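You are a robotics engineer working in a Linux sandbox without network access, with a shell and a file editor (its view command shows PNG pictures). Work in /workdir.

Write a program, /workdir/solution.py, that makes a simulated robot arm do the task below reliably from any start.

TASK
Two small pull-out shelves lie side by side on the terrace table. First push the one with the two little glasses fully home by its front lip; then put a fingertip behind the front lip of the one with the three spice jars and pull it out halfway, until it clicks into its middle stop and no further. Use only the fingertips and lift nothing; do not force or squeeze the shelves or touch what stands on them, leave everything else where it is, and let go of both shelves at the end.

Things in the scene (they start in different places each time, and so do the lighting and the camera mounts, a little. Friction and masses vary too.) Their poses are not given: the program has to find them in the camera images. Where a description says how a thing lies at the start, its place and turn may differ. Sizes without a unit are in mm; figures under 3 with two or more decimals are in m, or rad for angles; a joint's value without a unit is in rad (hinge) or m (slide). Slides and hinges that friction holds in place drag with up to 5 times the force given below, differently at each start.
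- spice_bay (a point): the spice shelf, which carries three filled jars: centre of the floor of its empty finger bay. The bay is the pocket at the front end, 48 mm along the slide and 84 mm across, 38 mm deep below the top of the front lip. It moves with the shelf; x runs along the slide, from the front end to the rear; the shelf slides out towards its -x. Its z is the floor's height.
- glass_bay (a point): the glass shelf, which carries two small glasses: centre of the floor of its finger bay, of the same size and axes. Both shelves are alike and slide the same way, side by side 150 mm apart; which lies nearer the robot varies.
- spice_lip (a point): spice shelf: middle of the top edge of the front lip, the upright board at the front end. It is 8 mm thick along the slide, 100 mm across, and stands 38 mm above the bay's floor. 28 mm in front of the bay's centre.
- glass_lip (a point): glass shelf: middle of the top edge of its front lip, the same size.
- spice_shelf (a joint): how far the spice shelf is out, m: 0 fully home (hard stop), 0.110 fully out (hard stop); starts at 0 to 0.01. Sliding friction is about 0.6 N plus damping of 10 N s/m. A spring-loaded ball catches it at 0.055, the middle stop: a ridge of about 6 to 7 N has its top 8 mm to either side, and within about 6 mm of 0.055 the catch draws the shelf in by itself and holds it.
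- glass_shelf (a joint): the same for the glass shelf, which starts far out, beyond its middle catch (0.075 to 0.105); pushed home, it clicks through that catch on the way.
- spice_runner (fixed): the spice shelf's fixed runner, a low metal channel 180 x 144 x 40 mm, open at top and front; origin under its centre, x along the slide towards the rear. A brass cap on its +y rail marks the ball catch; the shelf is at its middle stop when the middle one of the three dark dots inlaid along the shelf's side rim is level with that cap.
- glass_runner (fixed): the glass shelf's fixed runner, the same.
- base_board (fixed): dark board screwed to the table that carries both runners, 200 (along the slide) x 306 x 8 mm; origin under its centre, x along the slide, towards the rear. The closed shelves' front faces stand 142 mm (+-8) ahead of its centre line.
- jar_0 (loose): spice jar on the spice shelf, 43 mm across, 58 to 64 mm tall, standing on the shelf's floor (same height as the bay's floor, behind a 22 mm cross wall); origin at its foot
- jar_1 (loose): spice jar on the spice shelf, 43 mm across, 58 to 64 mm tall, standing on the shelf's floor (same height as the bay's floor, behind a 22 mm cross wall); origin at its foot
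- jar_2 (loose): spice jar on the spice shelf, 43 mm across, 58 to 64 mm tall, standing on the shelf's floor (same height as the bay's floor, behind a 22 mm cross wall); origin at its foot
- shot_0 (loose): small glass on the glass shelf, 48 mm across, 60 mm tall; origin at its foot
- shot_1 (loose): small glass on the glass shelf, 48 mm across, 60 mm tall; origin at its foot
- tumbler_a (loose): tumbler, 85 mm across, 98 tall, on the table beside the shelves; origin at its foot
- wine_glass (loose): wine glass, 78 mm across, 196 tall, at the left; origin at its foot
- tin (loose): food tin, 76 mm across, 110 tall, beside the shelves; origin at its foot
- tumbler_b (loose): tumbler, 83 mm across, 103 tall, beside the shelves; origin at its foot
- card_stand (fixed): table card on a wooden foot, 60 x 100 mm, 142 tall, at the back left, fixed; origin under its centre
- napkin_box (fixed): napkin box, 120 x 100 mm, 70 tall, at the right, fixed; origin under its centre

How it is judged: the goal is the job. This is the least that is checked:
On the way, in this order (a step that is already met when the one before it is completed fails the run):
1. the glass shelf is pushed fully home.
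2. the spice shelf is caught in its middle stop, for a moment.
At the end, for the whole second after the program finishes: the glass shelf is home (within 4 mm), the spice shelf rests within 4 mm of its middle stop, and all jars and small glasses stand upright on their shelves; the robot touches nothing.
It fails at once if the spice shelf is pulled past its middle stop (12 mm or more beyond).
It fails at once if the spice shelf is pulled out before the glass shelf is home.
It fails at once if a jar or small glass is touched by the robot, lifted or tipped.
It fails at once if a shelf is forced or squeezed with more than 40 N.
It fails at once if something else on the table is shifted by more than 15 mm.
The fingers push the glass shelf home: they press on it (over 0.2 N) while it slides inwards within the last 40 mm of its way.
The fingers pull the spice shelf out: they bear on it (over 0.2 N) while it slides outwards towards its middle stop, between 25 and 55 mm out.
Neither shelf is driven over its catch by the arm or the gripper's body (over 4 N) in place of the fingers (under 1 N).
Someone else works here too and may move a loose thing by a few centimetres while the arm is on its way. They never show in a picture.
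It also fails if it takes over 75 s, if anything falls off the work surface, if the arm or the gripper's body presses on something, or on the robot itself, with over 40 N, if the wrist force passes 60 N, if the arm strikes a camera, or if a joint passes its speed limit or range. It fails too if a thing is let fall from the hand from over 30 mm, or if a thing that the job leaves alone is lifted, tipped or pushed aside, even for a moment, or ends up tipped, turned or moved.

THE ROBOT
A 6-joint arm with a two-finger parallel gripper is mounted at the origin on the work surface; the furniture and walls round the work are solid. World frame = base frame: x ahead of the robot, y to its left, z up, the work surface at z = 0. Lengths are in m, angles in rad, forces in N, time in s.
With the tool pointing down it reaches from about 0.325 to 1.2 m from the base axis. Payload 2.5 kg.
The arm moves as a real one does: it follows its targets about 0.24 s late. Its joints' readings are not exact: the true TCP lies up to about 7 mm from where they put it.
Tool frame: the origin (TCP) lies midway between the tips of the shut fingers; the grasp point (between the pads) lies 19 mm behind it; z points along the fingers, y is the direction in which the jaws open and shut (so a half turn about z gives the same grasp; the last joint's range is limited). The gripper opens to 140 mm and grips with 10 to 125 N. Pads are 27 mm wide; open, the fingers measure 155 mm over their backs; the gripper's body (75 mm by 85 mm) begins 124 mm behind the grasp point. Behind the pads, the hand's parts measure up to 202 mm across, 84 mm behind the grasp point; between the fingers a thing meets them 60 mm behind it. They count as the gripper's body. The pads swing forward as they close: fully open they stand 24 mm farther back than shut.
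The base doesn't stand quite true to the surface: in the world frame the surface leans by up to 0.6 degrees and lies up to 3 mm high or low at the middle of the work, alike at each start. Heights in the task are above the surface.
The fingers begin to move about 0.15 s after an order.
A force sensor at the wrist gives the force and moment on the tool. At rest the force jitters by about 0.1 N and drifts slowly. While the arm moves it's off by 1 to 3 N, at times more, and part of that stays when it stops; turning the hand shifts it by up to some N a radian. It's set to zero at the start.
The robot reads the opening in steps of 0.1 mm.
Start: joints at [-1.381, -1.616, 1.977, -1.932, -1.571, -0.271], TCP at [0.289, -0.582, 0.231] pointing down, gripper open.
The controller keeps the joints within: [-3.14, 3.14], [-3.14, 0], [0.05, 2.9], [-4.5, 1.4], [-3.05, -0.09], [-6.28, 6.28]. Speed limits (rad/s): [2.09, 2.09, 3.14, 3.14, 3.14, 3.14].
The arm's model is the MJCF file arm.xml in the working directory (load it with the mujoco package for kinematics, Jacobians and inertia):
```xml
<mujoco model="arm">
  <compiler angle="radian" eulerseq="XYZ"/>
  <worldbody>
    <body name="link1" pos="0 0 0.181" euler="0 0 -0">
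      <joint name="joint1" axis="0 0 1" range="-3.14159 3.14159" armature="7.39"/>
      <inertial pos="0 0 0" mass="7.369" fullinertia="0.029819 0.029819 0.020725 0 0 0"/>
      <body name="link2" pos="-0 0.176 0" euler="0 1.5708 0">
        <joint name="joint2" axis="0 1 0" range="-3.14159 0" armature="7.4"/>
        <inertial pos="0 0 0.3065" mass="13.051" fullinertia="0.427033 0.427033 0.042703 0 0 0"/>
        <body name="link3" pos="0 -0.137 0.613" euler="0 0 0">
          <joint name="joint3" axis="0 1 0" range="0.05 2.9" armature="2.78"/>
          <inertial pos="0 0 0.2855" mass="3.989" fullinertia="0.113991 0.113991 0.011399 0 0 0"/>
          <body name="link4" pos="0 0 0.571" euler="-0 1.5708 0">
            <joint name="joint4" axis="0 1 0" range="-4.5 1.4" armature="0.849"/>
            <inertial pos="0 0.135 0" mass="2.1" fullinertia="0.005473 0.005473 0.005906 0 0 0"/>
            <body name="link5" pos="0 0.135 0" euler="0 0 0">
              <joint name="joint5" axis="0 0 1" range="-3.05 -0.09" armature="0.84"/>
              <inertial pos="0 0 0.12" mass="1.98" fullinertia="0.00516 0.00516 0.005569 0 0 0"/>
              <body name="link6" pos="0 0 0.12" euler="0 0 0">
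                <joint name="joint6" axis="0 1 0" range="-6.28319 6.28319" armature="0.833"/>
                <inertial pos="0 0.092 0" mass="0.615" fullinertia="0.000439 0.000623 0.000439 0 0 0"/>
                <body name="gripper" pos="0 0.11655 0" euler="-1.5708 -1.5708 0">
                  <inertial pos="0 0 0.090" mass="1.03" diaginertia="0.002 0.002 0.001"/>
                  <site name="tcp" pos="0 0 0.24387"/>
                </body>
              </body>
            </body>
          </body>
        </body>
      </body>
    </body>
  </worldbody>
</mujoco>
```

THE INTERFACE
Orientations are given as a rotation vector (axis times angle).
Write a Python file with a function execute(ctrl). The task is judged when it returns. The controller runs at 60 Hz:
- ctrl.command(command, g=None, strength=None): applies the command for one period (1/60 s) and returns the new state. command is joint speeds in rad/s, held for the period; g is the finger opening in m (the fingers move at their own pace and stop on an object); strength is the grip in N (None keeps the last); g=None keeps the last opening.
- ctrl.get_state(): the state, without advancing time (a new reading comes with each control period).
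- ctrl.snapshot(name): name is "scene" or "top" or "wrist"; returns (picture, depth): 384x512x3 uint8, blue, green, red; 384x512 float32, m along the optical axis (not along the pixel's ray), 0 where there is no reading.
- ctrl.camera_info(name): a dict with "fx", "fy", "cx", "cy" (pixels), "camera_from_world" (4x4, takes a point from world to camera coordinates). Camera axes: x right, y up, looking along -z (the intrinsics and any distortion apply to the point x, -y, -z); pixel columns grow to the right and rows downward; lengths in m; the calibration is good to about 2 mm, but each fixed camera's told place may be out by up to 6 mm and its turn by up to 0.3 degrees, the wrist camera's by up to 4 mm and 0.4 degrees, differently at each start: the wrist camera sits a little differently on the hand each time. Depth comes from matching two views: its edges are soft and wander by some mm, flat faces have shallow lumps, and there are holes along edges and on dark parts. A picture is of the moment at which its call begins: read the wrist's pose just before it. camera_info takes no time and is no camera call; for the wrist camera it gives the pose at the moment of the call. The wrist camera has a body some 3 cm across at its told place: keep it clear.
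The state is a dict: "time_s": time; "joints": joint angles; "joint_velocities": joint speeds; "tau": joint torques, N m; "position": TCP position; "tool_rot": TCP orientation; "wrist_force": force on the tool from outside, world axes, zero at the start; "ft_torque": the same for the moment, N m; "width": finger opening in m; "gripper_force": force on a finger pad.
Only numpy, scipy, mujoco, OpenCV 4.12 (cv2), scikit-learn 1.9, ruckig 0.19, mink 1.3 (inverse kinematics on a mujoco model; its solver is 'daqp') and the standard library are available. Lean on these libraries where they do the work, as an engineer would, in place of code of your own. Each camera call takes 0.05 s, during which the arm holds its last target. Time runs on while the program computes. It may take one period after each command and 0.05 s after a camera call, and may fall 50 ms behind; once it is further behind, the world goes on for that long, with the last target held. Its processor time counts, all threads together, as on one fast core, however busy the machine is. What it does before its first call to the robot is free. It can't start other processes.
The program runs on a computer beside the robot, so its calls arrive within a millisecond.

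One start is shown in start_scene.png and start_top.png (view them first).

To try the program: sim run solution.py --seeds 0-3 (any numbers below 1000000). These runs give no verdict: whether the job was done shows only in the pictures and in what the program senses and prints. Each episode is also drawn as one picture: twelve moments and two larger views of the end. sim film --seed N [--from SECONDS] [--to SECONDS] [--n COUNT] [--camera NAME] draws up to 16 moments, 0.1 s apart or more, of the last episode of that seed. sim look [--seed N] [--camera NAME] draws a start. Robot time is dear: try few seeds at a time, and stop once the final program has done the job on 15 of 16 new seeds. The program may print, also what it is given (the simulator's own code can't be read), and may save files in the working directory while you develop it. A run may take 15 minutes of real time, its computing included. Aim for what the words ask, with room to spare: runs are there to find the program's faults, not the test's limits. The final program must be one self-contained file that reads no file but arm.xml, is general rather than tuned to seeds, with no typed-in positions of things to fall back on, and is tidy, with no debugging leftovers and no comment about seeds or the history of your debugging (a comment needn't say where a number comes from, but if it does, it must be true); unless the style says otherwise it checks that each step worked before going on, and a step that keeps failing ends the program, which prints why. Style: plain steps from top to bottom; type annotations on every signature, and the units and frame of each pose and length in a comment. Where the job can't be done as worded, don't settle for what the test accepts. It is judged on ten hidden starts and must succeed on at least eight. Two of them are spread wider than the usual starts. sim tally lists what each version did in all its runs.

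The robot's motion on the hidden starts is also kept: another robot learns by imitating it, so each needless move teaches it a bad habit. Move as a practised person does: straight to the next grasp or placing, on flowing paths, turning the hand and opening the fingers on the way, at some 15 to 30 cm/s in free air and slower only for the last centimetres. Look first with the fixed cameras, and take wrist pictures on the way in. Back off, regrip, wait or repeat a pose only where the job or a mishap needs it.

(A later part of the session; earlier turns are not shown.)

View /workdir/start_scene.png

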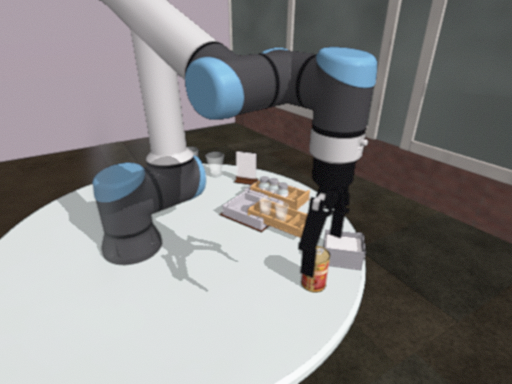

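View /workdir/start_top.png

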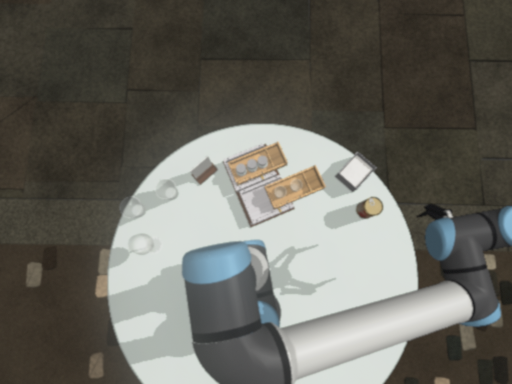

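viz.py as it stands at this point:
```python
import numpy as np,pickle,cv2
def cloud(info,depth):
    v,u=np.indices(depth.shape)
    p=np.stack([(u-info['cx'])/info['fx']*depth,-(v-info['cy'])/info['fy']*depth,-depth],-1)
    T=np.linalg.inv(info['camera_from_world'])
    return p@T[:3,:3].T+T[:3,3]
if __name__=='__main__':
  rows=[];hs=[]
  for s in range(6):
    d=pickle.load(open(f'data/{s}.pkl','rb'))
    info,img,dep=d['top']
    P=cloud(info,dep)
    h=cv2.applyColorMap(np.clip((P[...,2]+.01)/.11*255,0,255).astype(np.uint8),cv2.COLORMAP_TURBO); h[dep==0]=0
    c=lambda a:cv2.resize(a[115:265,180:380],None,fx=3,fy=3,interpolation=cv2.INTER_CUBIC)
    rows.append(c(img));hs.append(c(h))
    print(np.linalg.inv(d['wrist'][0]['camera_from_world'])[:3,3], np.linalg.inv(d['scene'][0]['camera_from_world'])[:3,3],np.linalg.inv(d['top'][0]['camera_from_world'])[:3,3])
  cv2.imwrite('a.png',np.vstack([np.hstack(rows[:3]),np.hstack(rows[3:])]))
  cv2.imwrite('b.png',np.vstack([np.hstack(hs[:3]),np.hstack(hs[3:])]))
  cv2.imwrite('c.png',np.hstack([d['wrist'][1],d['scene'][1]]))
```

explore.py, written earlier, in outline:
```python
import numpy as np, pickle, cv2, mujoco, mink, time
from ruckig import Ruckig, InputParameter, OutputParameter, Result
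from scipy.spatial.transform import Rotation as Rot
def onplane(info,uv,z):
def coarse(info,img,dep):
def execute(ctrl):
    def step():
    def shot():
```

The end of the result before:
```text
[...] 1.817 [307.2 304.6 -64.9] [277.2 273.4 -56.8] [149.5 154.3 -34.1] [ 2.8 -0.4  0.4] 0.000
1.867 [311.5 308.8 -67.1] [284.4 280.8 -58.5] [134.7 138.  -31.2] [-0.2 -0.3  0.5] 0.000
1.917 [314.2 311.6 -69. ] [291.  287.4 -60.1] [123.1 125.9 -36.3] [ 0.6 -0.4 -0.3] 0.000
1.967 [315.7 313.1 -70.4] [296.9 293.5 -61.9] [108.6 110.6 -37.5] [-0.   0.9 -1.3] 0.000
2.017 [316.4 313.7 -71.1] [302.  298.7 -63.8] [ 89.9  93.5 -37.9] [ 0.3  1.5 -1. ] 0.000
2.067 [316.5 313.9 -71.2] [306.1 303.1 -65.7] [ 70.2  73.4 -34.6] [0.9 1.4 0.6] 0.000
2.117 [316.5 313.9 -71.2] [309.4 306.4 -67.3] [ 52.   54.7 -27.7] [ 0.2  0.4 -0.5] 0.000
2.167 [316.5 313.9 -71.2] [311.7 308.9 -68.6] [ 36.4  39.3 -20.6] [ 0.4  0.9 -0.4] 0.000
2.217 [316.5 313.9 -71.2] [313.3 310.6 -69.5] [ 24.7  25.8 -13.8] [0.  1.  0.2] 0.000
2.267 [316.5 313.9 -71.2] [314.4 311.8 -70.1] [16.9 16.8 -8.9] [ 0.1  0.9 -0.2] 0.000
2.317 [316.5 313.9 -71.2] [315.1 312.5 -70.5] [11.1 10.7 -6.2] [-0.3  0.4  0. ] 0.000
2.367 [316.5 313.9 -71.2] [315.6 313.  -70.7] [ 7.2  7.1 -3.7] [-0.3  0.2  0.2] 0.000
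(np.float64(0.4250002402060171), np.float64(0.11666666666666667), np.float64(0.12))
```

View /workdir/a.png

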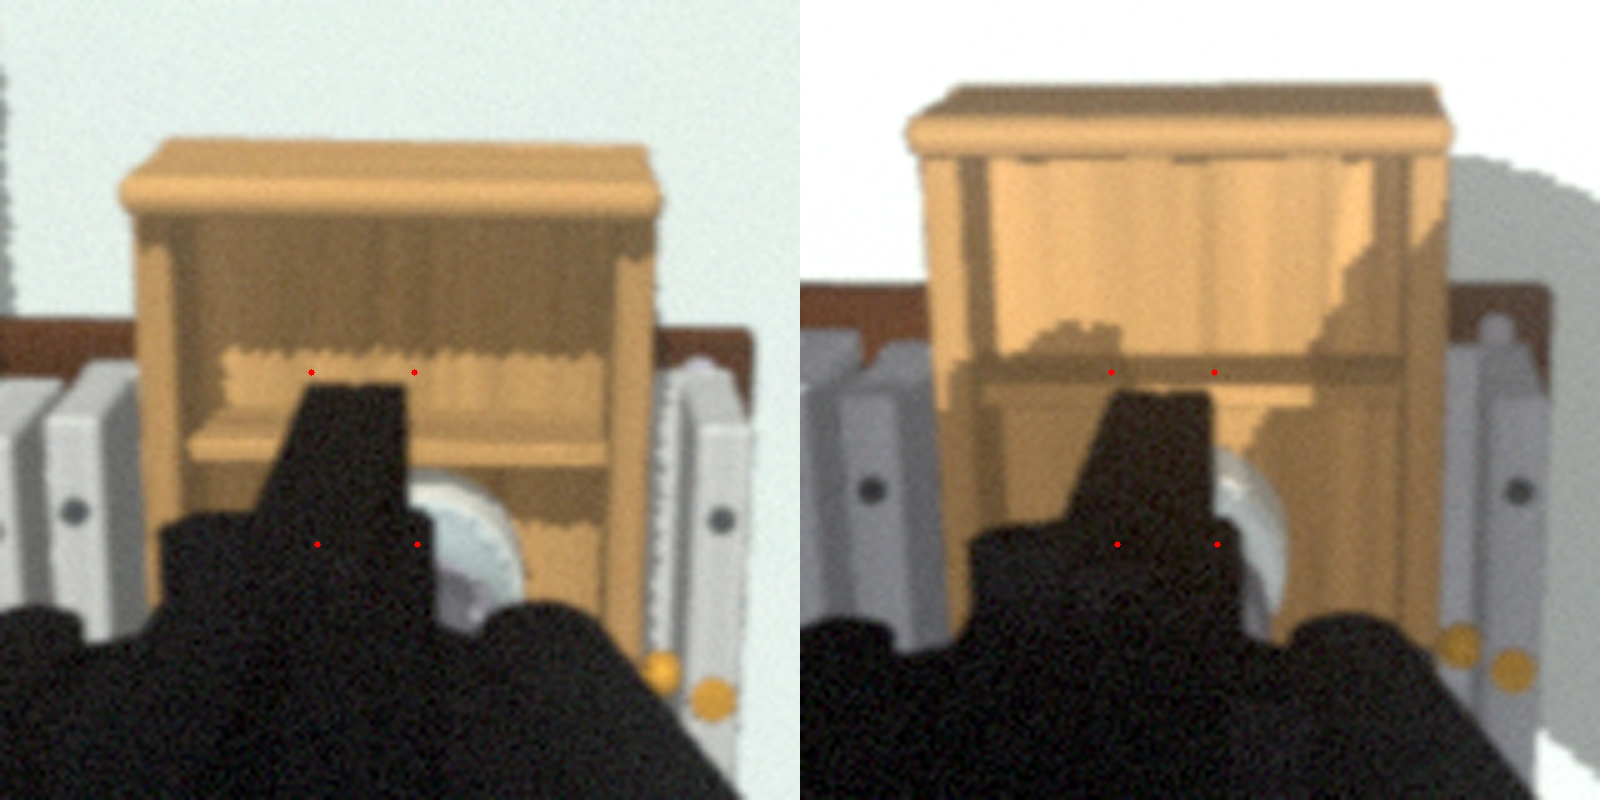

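```bash
cd /workdir; cat > t4.py <<'E'
import numpy as np,pickle,cv2,glob
from viz import cloud
from explore import onplane
from scipy.spatial.transform import Rotation as Rot
np.set_printoptions(precision=1,suppress=True,linewidth=220)
for f in sorted(glob.glob('data/e_*')):
    d=pickle.load(open(f,'rb'));o=d['o'];a=np.array([-o[1],o[0]])
    for c in ('g','sp'):
      for k in range(2,8):
        st,info,img,dep=d['shots'][k]
        hsv=cv2.cvtColor(cv2.GaussianBlur(img,(3,3),0),cv2.COLOR_BGR2HSV)
        wood=cv2.inRange(hsv,(8,60,35),(26,200,255))>0
        P=cloud(info,dep);u=(P[...,:2]-d[c])@o;v=(P[...,:2]-d[c])@a;z=P[...,2]
        t=np.median(z[(dep>0)&(abs(z)<.015)&(np.hypot(u,v)<.15)&(u>0)])
        h=z-t
        m=wood&(dep>0)&(abs(u)<.03)&(abs(v)<.07)&(h>.061)&(h<.075)
        R=Rot.from_rotvec(st['tool_rot']).as_matrix();Q=(P[dep>0]-st['position'])@R
        fm=(Q[:,2]>-.045)&(Q[:,2]<-.008)&(abs(Q[:,1])<.005)&(abs(Q[:,0]-.0135)<.008)
        if m.sum()<20: print(c,k,'none');continue
        s,b=np.polyfit(v[m],u[m],1)
        # silhouette
        top=wood&~np.roll(wood,1,0);r,cc=np.nonzero(top);p=onplane(info,np.c_[cc,r-.5],t+.021)-d[c];eu=p@o;ev=p@a
        e=(abs(eu-b-.004)<.006)&(abs(ev-np.median(v[m]))<.04)
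        s2,b2=np.polyfit(ev[e],eu[e],1) if e.sum()>5 else (0,0)
        lo,hi=np.percentile(v[m],[1,99])
        side=wood&(dep>0)&(u<-.015)&(u>-.05)&(abs(v)<.07)
        print(c,k,'n',m.sum(),'table %.1f top %.1f | u %.1f yaw %.2f v %.1f w %.1f| sil u %.1f yaw %.2f n %d| finger %.2f n %d side %.1f'%(t*1e3,np.percentile(h[m],90)*1e3,b*1e3,np.degrees(s),(lo+hi)*500,(hi-lo)*1e3,b2*1e3,np.degrees(s2),e.sum(),np.median(Q[fm,0])*1e3,fm.sum(),np.percentile(h[side],97)*1e3))
E
python t4.py
```

```text
g 2 none
g 3 n 480 table 0.3 top 67.3 | u -0.8 yaw 0.59 v -0.7 w 94.0| sil u 1.9 yaw 0.29 n 63| finger 12.69 n 259 side 64.2
g 4 n 589 table 0.3 top 67.7 | u -0.7 yaw 0.58 v 0.0 w 94.7| sil u 2.2 yaw 1.73 n 53| finger 12.82 n 267 side 65.6
g 5 n 583 table 0.3 top 67.4 | u -0.5 yaw 0.58 v -0.2 w 94.6| sil u 1.6 yaw 0.42 n 54| finger 12.77 n 241 side 57.7
g 6 n 855 table 0.8 top 67.5 | u -1.7 yaw 0.48 v -1.7 w 93.8| sil u 1.8 yaw 0.94 n 77| finger 12.53 n 251 side 61.7
g 7 n 829 table 1.4 top 67.9 | u -3.2 yaw 0.45 v -3.3 w 92.5| sil u 4.2 yaw 2.45 n 82| finger 12.91 n 199 side 57.0
sp 2 none
sp 3 n 637 table -0.3 top 66.7 | u -0.1 yaw 0.88 v 1.3 w 96.5| sil u 1.1 yaw 1.00 n 65| finger 12.69 n 259 side 56.7
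sp 4 n 1062 table -0.4 top 67.0 | u -0.9 yaw 0.35 v 1.6 w 95.7| sil u 0.8 yaw 0.99 n 78| finger 12.82 n 267 side 57.5
sp 5 n 778 table -0.4 top 66.9 | u -0.9 yaw 0.50 v 1.7 w 94.5| sil u 1.2 yaw 0.14 n 70| finger 12.77 n 241 side 57.3
sp 6 n 807 table 0.1 top 67.3 | u -1.5 yaw 0.72 v 1.7 w 94.1| sil u 0.8 yaw 0.30 n 72| finger 12.53 n 251 side 56.8
sp 7 n 809 table 0.8 top 67.5 | u -2.4 yaw 0.81 v 1.1 w 92.9| sil u 0.7 yaw 1.15 n 77| finger 12.91 n 199 side 154.0
g 2 n 372 table -2.9 top 67.3 | u 13.0 yaw -3.91 v 19.8 w 58.2| sil u 13.3 yaw 0.29 n 54| finger 10.94 n 230 side 59.0
g 3 n 659 table -2.1 top 67.8 | u 10.3 yaw -0.25 v 2.9 w 92.5| sil u 13.4 yaw 0.03 n 68| finger 11.14 n 280 side 59.5
g 4 n 894 table -2.1 top 67.9 | u 10.0 yaw 0.14 v 3.1 w 94.3| sil u 12.8 yaw -0.28 n 62| finger 11.11 n 260 side 106.2
g 5 n 639 table -2.1 top 67.9 | u 10.4 yaw -0.20 v 3.4 w 93.9| sil u 13.2 yaw 0.04 n 73| finger 10.83 n 226 side 69.4
g 6 n 879 table -1.5 top 67.7 | u 10.4 yaw -0.32 v 1.7 w 94.4| sil u 13.2 yaw 0.04 n 77| finger 11.22 n 182 side 58.3
g 7 n 946 table -0.3 top 67.9 | u 8.8 yaw 0.02 v -1.8 w 85.5| sil u 27.2 yaw 17.94 n 17| finger 11.23 n 225 side 56.9
sp 2 n 39 table -2.2 top 70.8 | u -45.8 yaw 68.51 v 40.5 w 23.2| sil u 0.0 yaw 0.00 n 3| finger 10.94 n 230 side 56.0
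sp 3 n 634 table -1.9 top 66.7 | u 10.5 yaw 0.24 v 3.7 w 94.7| sil u 11.3 yaw -0.07 n 65| finger 11.14 n 280 side 56.1
sp 4 n 1068 table -1.9 top 67.0 | u 9.5 yaw -1.07 v 3.8 w 95.5| sil u 11.4 yaw 0.50 n 78| finger 11.11 n 260 side 56.4
sp 5 n 728 table -2.0 top 66.9 | u 10.1 yaw -0.86 v 4.0 w 94.0| sil u 11.6 yaw 1.14 n 69| finger 10.83 n 226 side 56.7
sp 6 n 797 table -1.3 top 67.1 | u 9.8 yaw -0.17 v 4.1 w 95.1| sil u 11.4 yaw 0.05 n 72| finger 11.22 n 182 side 56.5
sp 7 n 805 table -0.2 top 67.4 | u 9.4 yaw 0.10 v 2.4 w 93.2| sil u 11.5 yaw 0.03 n 77| finger 11.23 n 225 side 131.0
```

```bash
cd /workdir; cat > solution.py <<'E'
"""Push the glass shelf home, then pull the spice shelf out to its middle stop.

Lengths are in m, angles in rad, forces in N, times in s. Points and directions are in the world
(base) frame unless a comment says otherwise. "Out" is the way the shelves slide out; "across" is
a quarter turn anticlockwise from it. The hand works shut and pointing down, its x axis pointing
out, so the pads' inner edge pushes, their outer edge pulls and the wrist camera faces the lips.
"""
from dataclasses import dataclass
from typing import Any, Callable

import cv2
import mink
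import mujoco
import numpy as np
from ruckig import InputParameter, Ruckig, Trajectory
from scipy.ndimage import map_coordinates
from scipy.optimize import least_squares
from scipy.spatial.transform import Rotation

PERIOD = 1 / 60                # s, control period
UP = np.array([0.0, 0.0, 1.0])
TRIES = 3

# The shelves and the fingers, m.
SHELF_LENGTH = 0.222           # along the slide
SHELF_WIDTH = 0.100            # across
SHELF_SPACING = 0.150          # across, centre to centre
OUTLINE_HEIGHT = 0.045         # mean height of a shelf's outline above the table
LIP_HEIGHT = 0.0675            # top of the lip above the table
LIP_HALF = 0.004               # half the lip's thickness along the slide
MIDDLE_STOP = 0.055            # out from home
SPICE_START = 0.010            # the spice shelf starts at most this far out
PAD_HALF = 0.0135              # TCP to the pads' edge, along tool x

# The path, m.
HOVER = 0.095                  # TCP above the lip's top on the way in
HOP = 0.025                    # TCP above the lip's top between the shelves
LEAVE = 0.070                  # TCP above the lip's top at the end
BITE = 0.018                   # TCP below the lip's top while pushing or pulling
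GAP = 0.009                    # pad to lip, along the slide, while going down
EASE = 0.005                   # along the slide, off the lip before going up

# Speeds, m/s.
TRAVEL_SPEED = 0.28
NEAR_SPEED = 0.16
SLIDE_SPEED = 0.06
CREEP_SPEED = 0.008

# Forces, N.
STOP_FORCE = 4.0               # rise that marks the hard stop
BUMP_FORCE = 10.0              # change that ends a move in free air
JAM_FORCE = 22.0               # change that ends a push or a pull


class StepFailed(Exception):
    """A step did not work; the message says why."""


# ---------------------------------------------------------------- seeing

@dataclass
class Picture:
    """A colour and depth picture with its camera."""
    colour: np.ndarray         # rows x columns x (blue, green, red)
    points: np.ndarray         # rows x columns x 3, world, m; NaN where there is no depth
    projection: np.ndarray     # 3 x 4, world point in m to homogeneous (column, row)


@dataclass
class Layout:
    """Where the shelves are."""
    out: np.ndarray            # level unit vector, world
    glass_lip: np.ndarray      # middle of the lip's top edge, world, m
    spice_lip: np.ndarray      # the same for the spice shelf


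def level_axes(yaw: float) -> tuple[np.ndarray, np.ndarray]:
    """The level unit vectors at `yaw` (rad from world x) and a quarter turn on from it."""
    return np.array([np.cos(yaw), np.sin(yaw), 0.0]), np.array([-np.sin(yaw), np.cos(yaw), 0.0])


def take_picture(ctrl: Any, name: str) -> Picture:
    """Take a picture with the named camera and lift its depth into the world frame."""
    info = ctrl.camera_info(name)
    colour, depth = ctrl.snapshot(name)
    lens = np.array([[info["fx"], 0, -info["cx"]], [0, -info["fy"], -info["cy"]], [0, 0, -1]])
    projection = lens @ np.asarray(info["camera_from_world"])[:3]
    rows, columns = np.indices(depth.shape, dtype=np.float32)
    depth = np.where(depth > 0, depth, np.float32("nan"))
    lift = np.linalg.inv(np.vstack([projection, [0, 0, 0, 1]]))[:3]
    points = cv2.transform(cv2.merge([columns * depth, rows * depth, depth]), lift)
    return Picture(colour, points, projection)


def wood_mask(picture: Picture) -> np.ndarray:
    """Pixels of the shelves' colour, with the light's tint judged from the white table."""
    on_table = np.abs(picture.points[::8, ::8, 2]) < 0.02
    if on_table.sum() < 50:
        raise StepFailed("the table is not in the picture")
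    white = np.median(picture.colour[::8, ::8][on_table], axis=0) + 1.0
    balanced = cv2.transform(cv2.blur(picture.colour, (2, 2), anchor=(0, 0)) if False else picture.colour, np.diag(200.0 / white))
    return cv2.inRange(cv2.cvtColor(balanced, cv2.COLOR_BGR2HSV), (9, 60, 35), (27, 200, 255)) > 0


def find_shelves(picture: Picture) -> Layout:
    """Find both shelves in the top picture as two wooden rectangles, one further out."""
    height = picture.points[..., 2]
    wood = (wood_mask(picture) & ~(height < -0.02) & ~(height > 0.10)).astype(np.float32)
    to_pixel = picture.projection @ np.array([[1, 0, 0], [0, 1, 0], [0, 0, OUTLINE_HEIGHT], [0, 0, 1]])
    densest = np.linalg.solve(to_pixel, [*cv2.minMaxLoc(cv2.blur(wood, (41, 41)))[3], 1.0])
    centre = densest[:2] / densest[2]                    # world x, y, m

    # Match the pair of rectangles in plan views drawn at every turn.
    cell, size = 0.005, 150                              # m per cell, cells per side
    length, width, spacing = 45, 21, round(SHELF_SPACING / cell)      # cells
    best = (-np.inf, np.zeros(4))
    for yaw in np.radians(np.arange(0, 180, 3)):
        axes = np.array(level_axes(yaw))[:, :2].T * cell
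        to_world = np.vstack([np.c_[axes, centre - axes @ [size / 2, size / 2]], [0, 0, 1]])
        plan = cv2.warpPerspective(wood, to_pixel @ to_world, (size, size),
                                   flags=cv2.INTER_LINEAR | cv2.WARP_INVERSE_MAP)
        inside = cv2.boxFilter(plan, -1, (length, width), normalize=False)
        around = cv2.boxFilter(plan, -1, (length + 6, width + 6), normalize=False) - inside
        match = (inside - around) / (length * width)
        pair = match[:-spacing] + cv2.dilate(match[spacing:], np.ones((1, 51), np.uint8))
        _, score, _, (column, row) = cv2.minMaxLoc(pair)
        if score > best[0]:
            partner = np.where(np.abs(np.arange(size) - column) <= 25, match[row + spacing], -1).argmax()
            best = (score, np.array([*(to_world @ [column, row, 1])[:2], yaw, (partner - column) * cell]))
    if best[0] < 0.8:
        raise StepFailed("no pair of wooden shelves in the top picture")

    # A fit is the first shelf's centre (world x, y, m), the slide's yaw (rad) and the second
    # shelf's stagger along the slide (m). Spots are (along, across) from a shelf's centre, m.
    soft = cv2.GaussianBlur(wood, (0, 0), 1.2)

    def centres(fit: np.ndarray) -> np.ndarray:
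        along, across = level_axes(fit[2])
        first = np.array([fit[0], fit[1], LIP_HEIGHT])
        return np.array([first, first + fit[3] * along + SHELF_SPACING * across])

    def wood_at(fit: np.ndarray, spots: np.ndarray) -> np.ndarray:
        places = (centres(fit)[:, None] + spots @ np.array(level_axes(fit[2]))).reshape(-1, 3)
        pixels = to_pixel @ np.c_[places[:, :2], np.ones(len(places))].T
        return map_coordinates(soft, pixels[1::-1] / pixels[2], order=1)

    half = np.array([SHELF_LENGTH, SHELF_WIDTH]) / 2
    outline = half * np.array([(t, side) for side in (-1, 1) for t in np.linspace(-0.92, 0.92, 40)]
                              + [(end, t) for end in (-1, 1) for t in np.linspace(-0.8, 0.8, 16)])
    fit = least_squares(lambda f: wood_at(f, outline) - 0.5, best[1], x_scale=[1, 1, 10, 1],
                        loss="soft_l1", f_scale=0.2, max_nfev=20).x

    # The fronts are the ends with nothing standing in them; the glass shelf is further out.
    end = np.array([(u, v) for u in np.linspace(0.055, 0.095, 6) for v in np.linspace(-0.03, 0.03, 7)])
    out = level_axes(fit[2])[0] * (1 if wood_at(fit, end).mean() > wood_at(fit, -end).mean() else -1)
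    spice, glass = sorted(centres(fit) + (half[0] - LIP_HALF) * out, key=lambda lip: lip @ out)
    if not 0.045 < (glass - spice) @ out < 0.125:
        raise StepFailed("neither shelf stands well out beyond the other")
    return Layout(out, glass, spice)


@dataclass
class Closeup:
    """What the wrist camera sees, lined up with the fingers."""
    wood: np.ndarray           # n x 3, points on wood, world, m
    rest: np.ndarray           # n x 3, other points below the fingertips, world, m


def take_closeup(ctrl: Any) -> Closeup:
    """Take a wrist picture and take out the camera's mounting error along tool x."""
    state = ctrl.get_state()
    picture = take_picture(ctrl, "wrist")
    tcp, tool = np.asarray(state["position"]), Rotation.from_rotvec(state["tool_rot"]).as_matrix()
    mask = wood_mask(picture)
    seen = np.isfinite(picture.points[..., 2])
    wood = picture.points[mask & seen]
    rest = picture.points[::2, ::2][(seen & ~mask)[::2, ::2]]
    local = (rest - tcp) @ tool                          # tool frame, m
    on_pads = (np.abs(local - [PAD_HALF, 0.0, -0.026]) < [0.009, 0.006, 0.018]).all(axis=1)
    if on_pads.sum() < 10:
        raise StepFailed("the shut fingers are not in the wrist picture")
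    shift = (PAD_HALF - np.median(local[on_pads, 0])) * tool[:, 0]
    return Closeup(wood + shift, rest[local[:, 2] > 0.008] + shift)


def find_lip(view: Closeup, guess: np.ndarray, out: np.ndarray) -> np.ndarray:
    """The middle of the top edge of the lip near `guess` (both world, m)."""
    axes = np.array([out, np.cross(UP, out), UP])
    foot = guess * [1, 1, 0]
    wood = (view.wood - foot) @ axes.T                   # (out, across, up) from the foot, m
    rest = (view.rest - foot) @ axes.T
    table = rest[(np.abs(rest - [0.06, 0.0, 0.0]) < [0.08, 0.14, 0.018]).all(axis=1), 2]
    if len(table) < 50:
        raise StepFailed("the table in front of the lip is hidden")
    top = np.median(table) + LIP_HEIGHT
    ridge = wood[(np.abs(wood - [0.0, 0.0, top]) < [0.030, 0.075, 0.0065]).all(axis=1)]
    if len(ridge) >= 60:
        ridge = ridge[np.abs(ridge[:, 0] - np.median(ridge[:, 0])) < 2 * LIP_HALF]
    if len(ridge) < 60:
        raise StepFailed("the lip is not where it was expected")
    ends = np.percentile(ridge[:, 1], [1, 99])
    middle = ends.mean() if ends[1] - ends[0] > 0.85 * SHELF_WIDTH else 0.0
    return foot + np.array([ridge[:, 0].mean(), middle, top]) @ axes


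# ---------------------------------------------------------------- moving

class Leg:
    """A straight, jerk-limited change of (x, y, z in m, yaw in rad), world."""

    def __init__(self, change: np.ndarray, speed: float) -> None:
        self.change = change
        self.length = max(float(np.linalg.norm(change[:3])), 0.25 * abs(change[3]), 1e-6)   # m
        self.done = 0.0                                  # m
        self.time = 0.0                                  # s
        limits = InputParameter(1)
        limits.target_position = [self.length]
        limits.max_velocity, limits.max_acceleration, limits.max_jerk = [speed], [0.7], [5.0]
        self.profile = Trajectory(1)
        Ruckig(1).calculate(limits, self.profile)

    def advance(self) -> np.ndarray:
        """This period's share of the change."""
        self.time = min(self.time + PERIOD, self.profile.duration)
        before, self.done = self.done, self.profile.at_time(self.time)[0][0]
        return self.change * (self.done - before) / self.length


class Arm:
    """Moves the shut, downward hand along legs; legs that overlap add up to a rounded corner."""

    def __init__(self, ctrl: Any, model: mujoco.MjModel) -> None:
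        self.ctrl = ctrl
        self.task = mink.FrameTask("tcp", "site", position_cost=1.0, orientation_cost=1.0)
        self.joints = mink.Configuration(model)          # the joints' targets
        self.state = ctrl.get_state()
        self.joints.update(np.asarray(self.state["joints"]))
        tool = Rotation.from_rotvec(self.state["tool_rot"]).as_matrix()
        self.pose = np.r_[self.tcp, np.arctan2(tool[1, 0], tool[0, 0])]    # TCP target now, m, rad
        self.goal = self.pose.copy()                     # TCP target once all legs are done
        self.legs: list[Leg] = []
        self.force = np.zeros(3)                         # smoothed wrist force, world, N
        self.watch(BUMP_FORCE)

    @property
    def tcp(self) -> np.ndarray:
        """Where the TCP is, world, m."""
        return np.asarray(self.state["position"])

    def watch(self, limit: float) -> None:
        """From now on, fail if the wrist force changes by more than `limit` (N)."""
        self.force_base, self.force_limit = self.force.copy(), limit

    def tick(self) -> None:
        """Run one control period."""
        self.pose = self.pose + sum(leg.advance() for leg in self.legs)
        self.legs = [leg for leg in self.legs if leg.time < leg.profile.duration]
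        turn = mink.SO3.from_rpy_radians(np.pi, 0.0, self.pose[3])
        self.task.set_target(mink.SE3.from_rotation_and_translation(turn, self.pose[:3]))
        speeds = mink.solve_ik(self.joints, [self.task], PERIOD, "daqp", damping=1e-6)
        speeds /= max(1.0, np.abs(speeds).max() / 1.6)   # rad/s, below every joint's limit
        self.joints.integrate_inplace(speeds, PERIOD)
        self.state = self.ctrl.command(speeds, g=0.0, strength=40.0)
        self.force += 0.5 * (np.asarray(self.state["wrist_force"]) - self.force)
        if np.linalg.norm(self.force - self.force_base) > self.force_limit:
            raise StepFailed(f"the fingers met something hard at {self.tcp.round(3)}")

    def run_until(self, reached: Callable[[], bool]) -> None:
        """Run until `reached()`, which must come true within a second of the last leg's end."""
        idle = 0.0                                       # s
        while not reached():
            self.tick()
            idle += 0.0 if self.legs else PERIOD
            if idle > 1.0:
                raise StepFailed("the arm did not get where it was sent")

    def head_for(self, point: np.ndarray, speed: float, yaw: float | None = None) -> None:
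        """Start a leg to `point` (world, m) at `speed` (m/s), turning the hand to `yaw` (rad)."""
        turn = 0.0 if yaw is None else (yaw - self.goal[3] + np.pi) % (2 * np.pi) - np.pi
        goal = np.r_[point, self.goal[3] + turn]
        self.legs.append(Leg(goal - self.goal, speed))
        self.goal = goal

    def flow(self, blend: float) -> None:
        """Run until the target is within `blend` (m) of the goal."""
        self.run_until(lambda: np.linalg.norm(self.goal[:3] - self.pose[:3]) <= blend)

    def arrive(self, within: float) -> None:
        """Run until the TCP itself is `within` (m) of the goal."""
        self.run_until(lambda: np.linalg.norm(self.goal[:3] - self.tcp) <= within)

    def halt(self) -> None:
        """Drop all legs."""
        self.legs, self.goal = [], self.pose.copy()


# ---------------------------------------------------------------- the job

MODEL = mujoco.MjModel.from_xml_path("arm.xml")


def execute(ctrl: Any) -> None:
    arm = Arm(ctrl, MODEL)
    layout = find_shelves(take_picture(ctrl, "top"))
    out = layout.out
    stand = (LIP_HALF + PAD_HALF + GAP) * out
    arm.head_for(layout.glass_lip + stand + HOVER * UP, TRAVEL_SPEED, np.arctan2(out[1], out[0]))
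    arm.flow(0.04)
    arm.head_for(layout.glass_lip + stand - BITE * UP, 0.13)
    arm.run_until(lambda: np.linalg.norm((arm.goal[:3] - arm.tcp)[:2]) < 0.02)
    view = take_closeup(ctrl)
    lip = find_lip(view, layout.glass_lip, out)
    spice = layout.spice_lip + lip - layout.glass_lip
    print("corr", ((lip - layout.glass_lip) * 1e3).round(1), "stagger", (lip - spice) @ out, "tcp", arm.tcp - lip)
    arm.head_for(lip + stand - BITE * UP, 0.1)
    arm.flow(0.006)
    arm.watch(JAM_FORCE)
    touch = lip + (LIP_HALF + PAD_HALF) * out - BITE * UP
    level = touch - ((lip - spice) @ out) * out
    arm.head_for(level + 0.004 * out, SLIDE_SPEED)
    arm.flow(0.001)
    arm.head_for(level - (SPICE_START + 0.008) * out, CREEP_SPEED)
    arm.run_until(lambda: (arm.tcp - level) @ out < 0.008)
    least = arm.force @ out
    while arm.force @ out < least + STOP_FORCE and arm.legs:
        arm.tick()
        least = min(least, arm.force @ out)
    home = arm.tcp.copy()
    print("home", (home - level) @ out, arm.state["time_s"])
    arm.halt()
    arm.head_for(home + EASE * out, SLIDE_SPEED)
    arm.flow(0.003)
    arm.head_for(arm.goal[:3] + (BITE + HOP) * UP, NEAR_SPEED)
    arm.flow(0.018)
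    arm.head_for(spice - stand + HOP * UP, 0.22)
    arm.run_until(lambda: np.linalg.norm((arm.goal[:3] - arm.tcp)[:2]) < 0.09)
    view = take_closeup(ctrl)
    lip2 = find_lip(view, spice, out)
    print("corr2", ((lip2 - spice) * 1e3).round(1), "spice out", (lip2 - home) @ out + LIP_HALF + PAD_HALF)
    arm.head_for(lip2 - stand + HOP * UP, 0.1)
    arm.flow(0.010)
    arm.watch(BUMP_FORCE)
    arm.head_for(lip2 - stand - BITE * UP, 0.1)
    arm.flow(0.004)
    arm.watch(JAM_FORCE)
    end = arm.goal[:3] + ((home - arm.goal[:3]) @ out + MIDDLE_STOP - 0.001 - 2 * (LIP_HALF + PAD_HALF)) * out
    arm.head_for(end, 0.04)
    arm.arrive(0.001)
    arm.head_for(end - EASE * out, SLIDE_SPEED)
    arm.flow(0.003)
    arm.head_for(arm.goal[:3] + (BITE + LEAVE) * UP, NEAR_SPEED)
    arm.arrive(0.003)
    view = take_closeup(ctrl)
    home_lip = lip + ((home - touch) @ out) * out
    s = find_lip(view, lip2 + 0.05 * out, out)
    print("spice vs touch", (s - home_lip) @ out)
    print("glass vs touch", (find_lip(view, home_lip, out) - home_lip) @ out)
E
sed -i 's/cv2.blur(picture.colour, (2, 2), anchor=(0, 0)) if False else //' solution.py
cat > t5.py <<'E'
import numpy as np,pickle,glob,time,cv2
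import solution as S
np.set_printoptions(precision=4,suppress=True)
class C:
    def __init__(s,shot,st=None): s.shot=shot;s.st=st
    def camera_info(s,n): return s.shot[0]
    def snapshot(s,n): return s.shot[1:]
    def get_state(s): return s.st
if __name__=='__main__':
  cv2.setNumThreads(1)
  for f in sorted(glob.glob('data/[0-9e]*.pkl')):
    d=pickle.load(open(f,'rb'));t=time.process_time()
    L=S.find_shelves(S.take_picture(C(d['top']),'top'))
    print(f,'%.3f'%(time.process_time()-t),np.degrees(np.arctan2(L.out[1],L.out[0])),L.glass_lip,L.spice_lip,(L.glass_lip-L.spice_lip)@L.out)
    for sh in d.get('shots',[])[2:]:
        t=time.process_time();v=S.take_closeup(C(sh[1:],sh[0]));r=[]
        for g in (L.glass_lip,L.spice_lip):
            try:p=S.find_lip(v,g,L.out)-g;r.append((np.array([p@L.out,p@np.cross(S.UP,L.out),p[2]])*1e3).round(1))
            except S.StepFailed as e:r.append(str(e))
        print('   %.3f'%(time.process_time()-t),r)
  d=pickle.load(open('data/0.pkl','rb'));info,img,dep=d['top'];tiles=[]
  for s in range(10,40):
    im=cv2.imread(f'looks/{s}.png');p=S.take_picture(C((info,im,dep)),'top')
    hsv=cv2.cvtColor(im,cv2.COLOR_BGR2HSV);tab=np.zeros(dep.shape,np.uint8);cv2.circle(tab,(262,275),150,1,-1)
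    p.points[...,2]=np.where(tab,0,-1)
    L=S.find_shelves(p);im=cv2.resize(im,None,fx=2,fy=2,interpolation=cv2.INTER_CUBIC)
    for lip,col in((L.glass_lip,(255,0,0)),(L.spice_lip,(0,0,255))):
        a=np.cross(S.UP,L.out);q=[]
        for u,v in((.004,.05),(.004,-.05),(-.218,-.05),(-.218,.05),(.004,.05),(-.02,0),(.004,-.05)):
            x=lip+u*L.out+v*a;x[2]=.045;h=p.projection@np.r_[x,1];q.append(h[:2]/h[2]*2+.5)
        cv2.polylines(im,[(np.array(q)*16).astype(np.int32)],False,col,1,cv2.LINE_AA,4)
    tiles.append(im[220:490,370:720])
  cv2.imwrite('a.png',np.vstack([np.hstack(tiles[i:i+5]) for i in range(0,30,5)]))
E
python t5.py
```

View /workdir/a.png

```text
data/0.pkl 0.076 -90.13713361671016 [ 0.4615 -0.075   0.0675] [0.6118 0.0182 0.0675] 0.09356525910961783
data/1.pkl 0.069 -84.54127704237254 [ 0.5211 -0.2239  0.0675] [ 0.6625 -0.1263  0.0675] 0.08370553501242776
data/2.pkl 0.067 -96.61722888179405 [ 0.4415 -0.1346  0.0675] [ 0.5996 -0.0727  0.0675] 0.07974605039163661
data/3.pkl 0.058 -76.40951644497281 [ 0.5255 -0.175   0.0675] [ 0.6468 -0.0384  0.0675] 0.10424985173583814
data/4.pkl 0.054 -101.26309913160848 [ 0.4437 -0.2528  0.0675] [ 0.6109 -0.1814  0.0675] 0.10260131757435383
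data/5.pkl 0.057 -75.74164508658215 [ 0.6822 -0.1279  0.0675] [ 0.5149 -0.0785  0.0675] 0.08911936709880196
data/e_5202.pkl 0.059 -122.73067586311605 [ 0.5211 -0.269   0.0675] [ 0.4334 -0.1281  0.0675] 0.07116132095461276
   0.015 ['the lip is not where it was expected', 'the lip is not where it was expected']
   0.019 [array([4.1, 0.7, 0.3]), array([ 5.3,  2.7, -0.4])]
   0.018 [array([4.2, 1.5, 0.2]), array([ 4.7,  2.8, -0.5])]
   0.018 [array([4.3, 1.4, 0.2]), array([ 4.5,  3. , -0.4])]
   0.017 [array([ 3.1, -0.2,  0.7]), array([4.2, 2.9, 0.1])]
   0.018 [array([ 1.4, -1.8,  1.4]), array([2.9, 2.4, 0.8])]
data/e_6072.pkl 0.052 -93.87597922807343 [ 0.6082 -0.2399  0.0675] [ 0.4641 -0.1484  0.0675] 0.0816067690694973
   0.017 [array([18. , -0. , -2.8]), 'the lip is not where it was expected']
   0.020 [array([16.8,  2. , -2.1]), array([17.3,  3.5, -2. ])]
   0.019 [array([16.8,  2.3, -2.1]), array([16.7,  3.2, -2. ])]
   0.019 [array([17.5,  2.7, -2.1]), array([17.6,  3.5, -2. ])]
   0.027 [array([16.2,  0.9, -1.4]), array([16.7,  3.9, -1.4])]
   0.029 [array([14.9, -2.5, -0.3]), array([16.4,  2.2, -0.3])]
```

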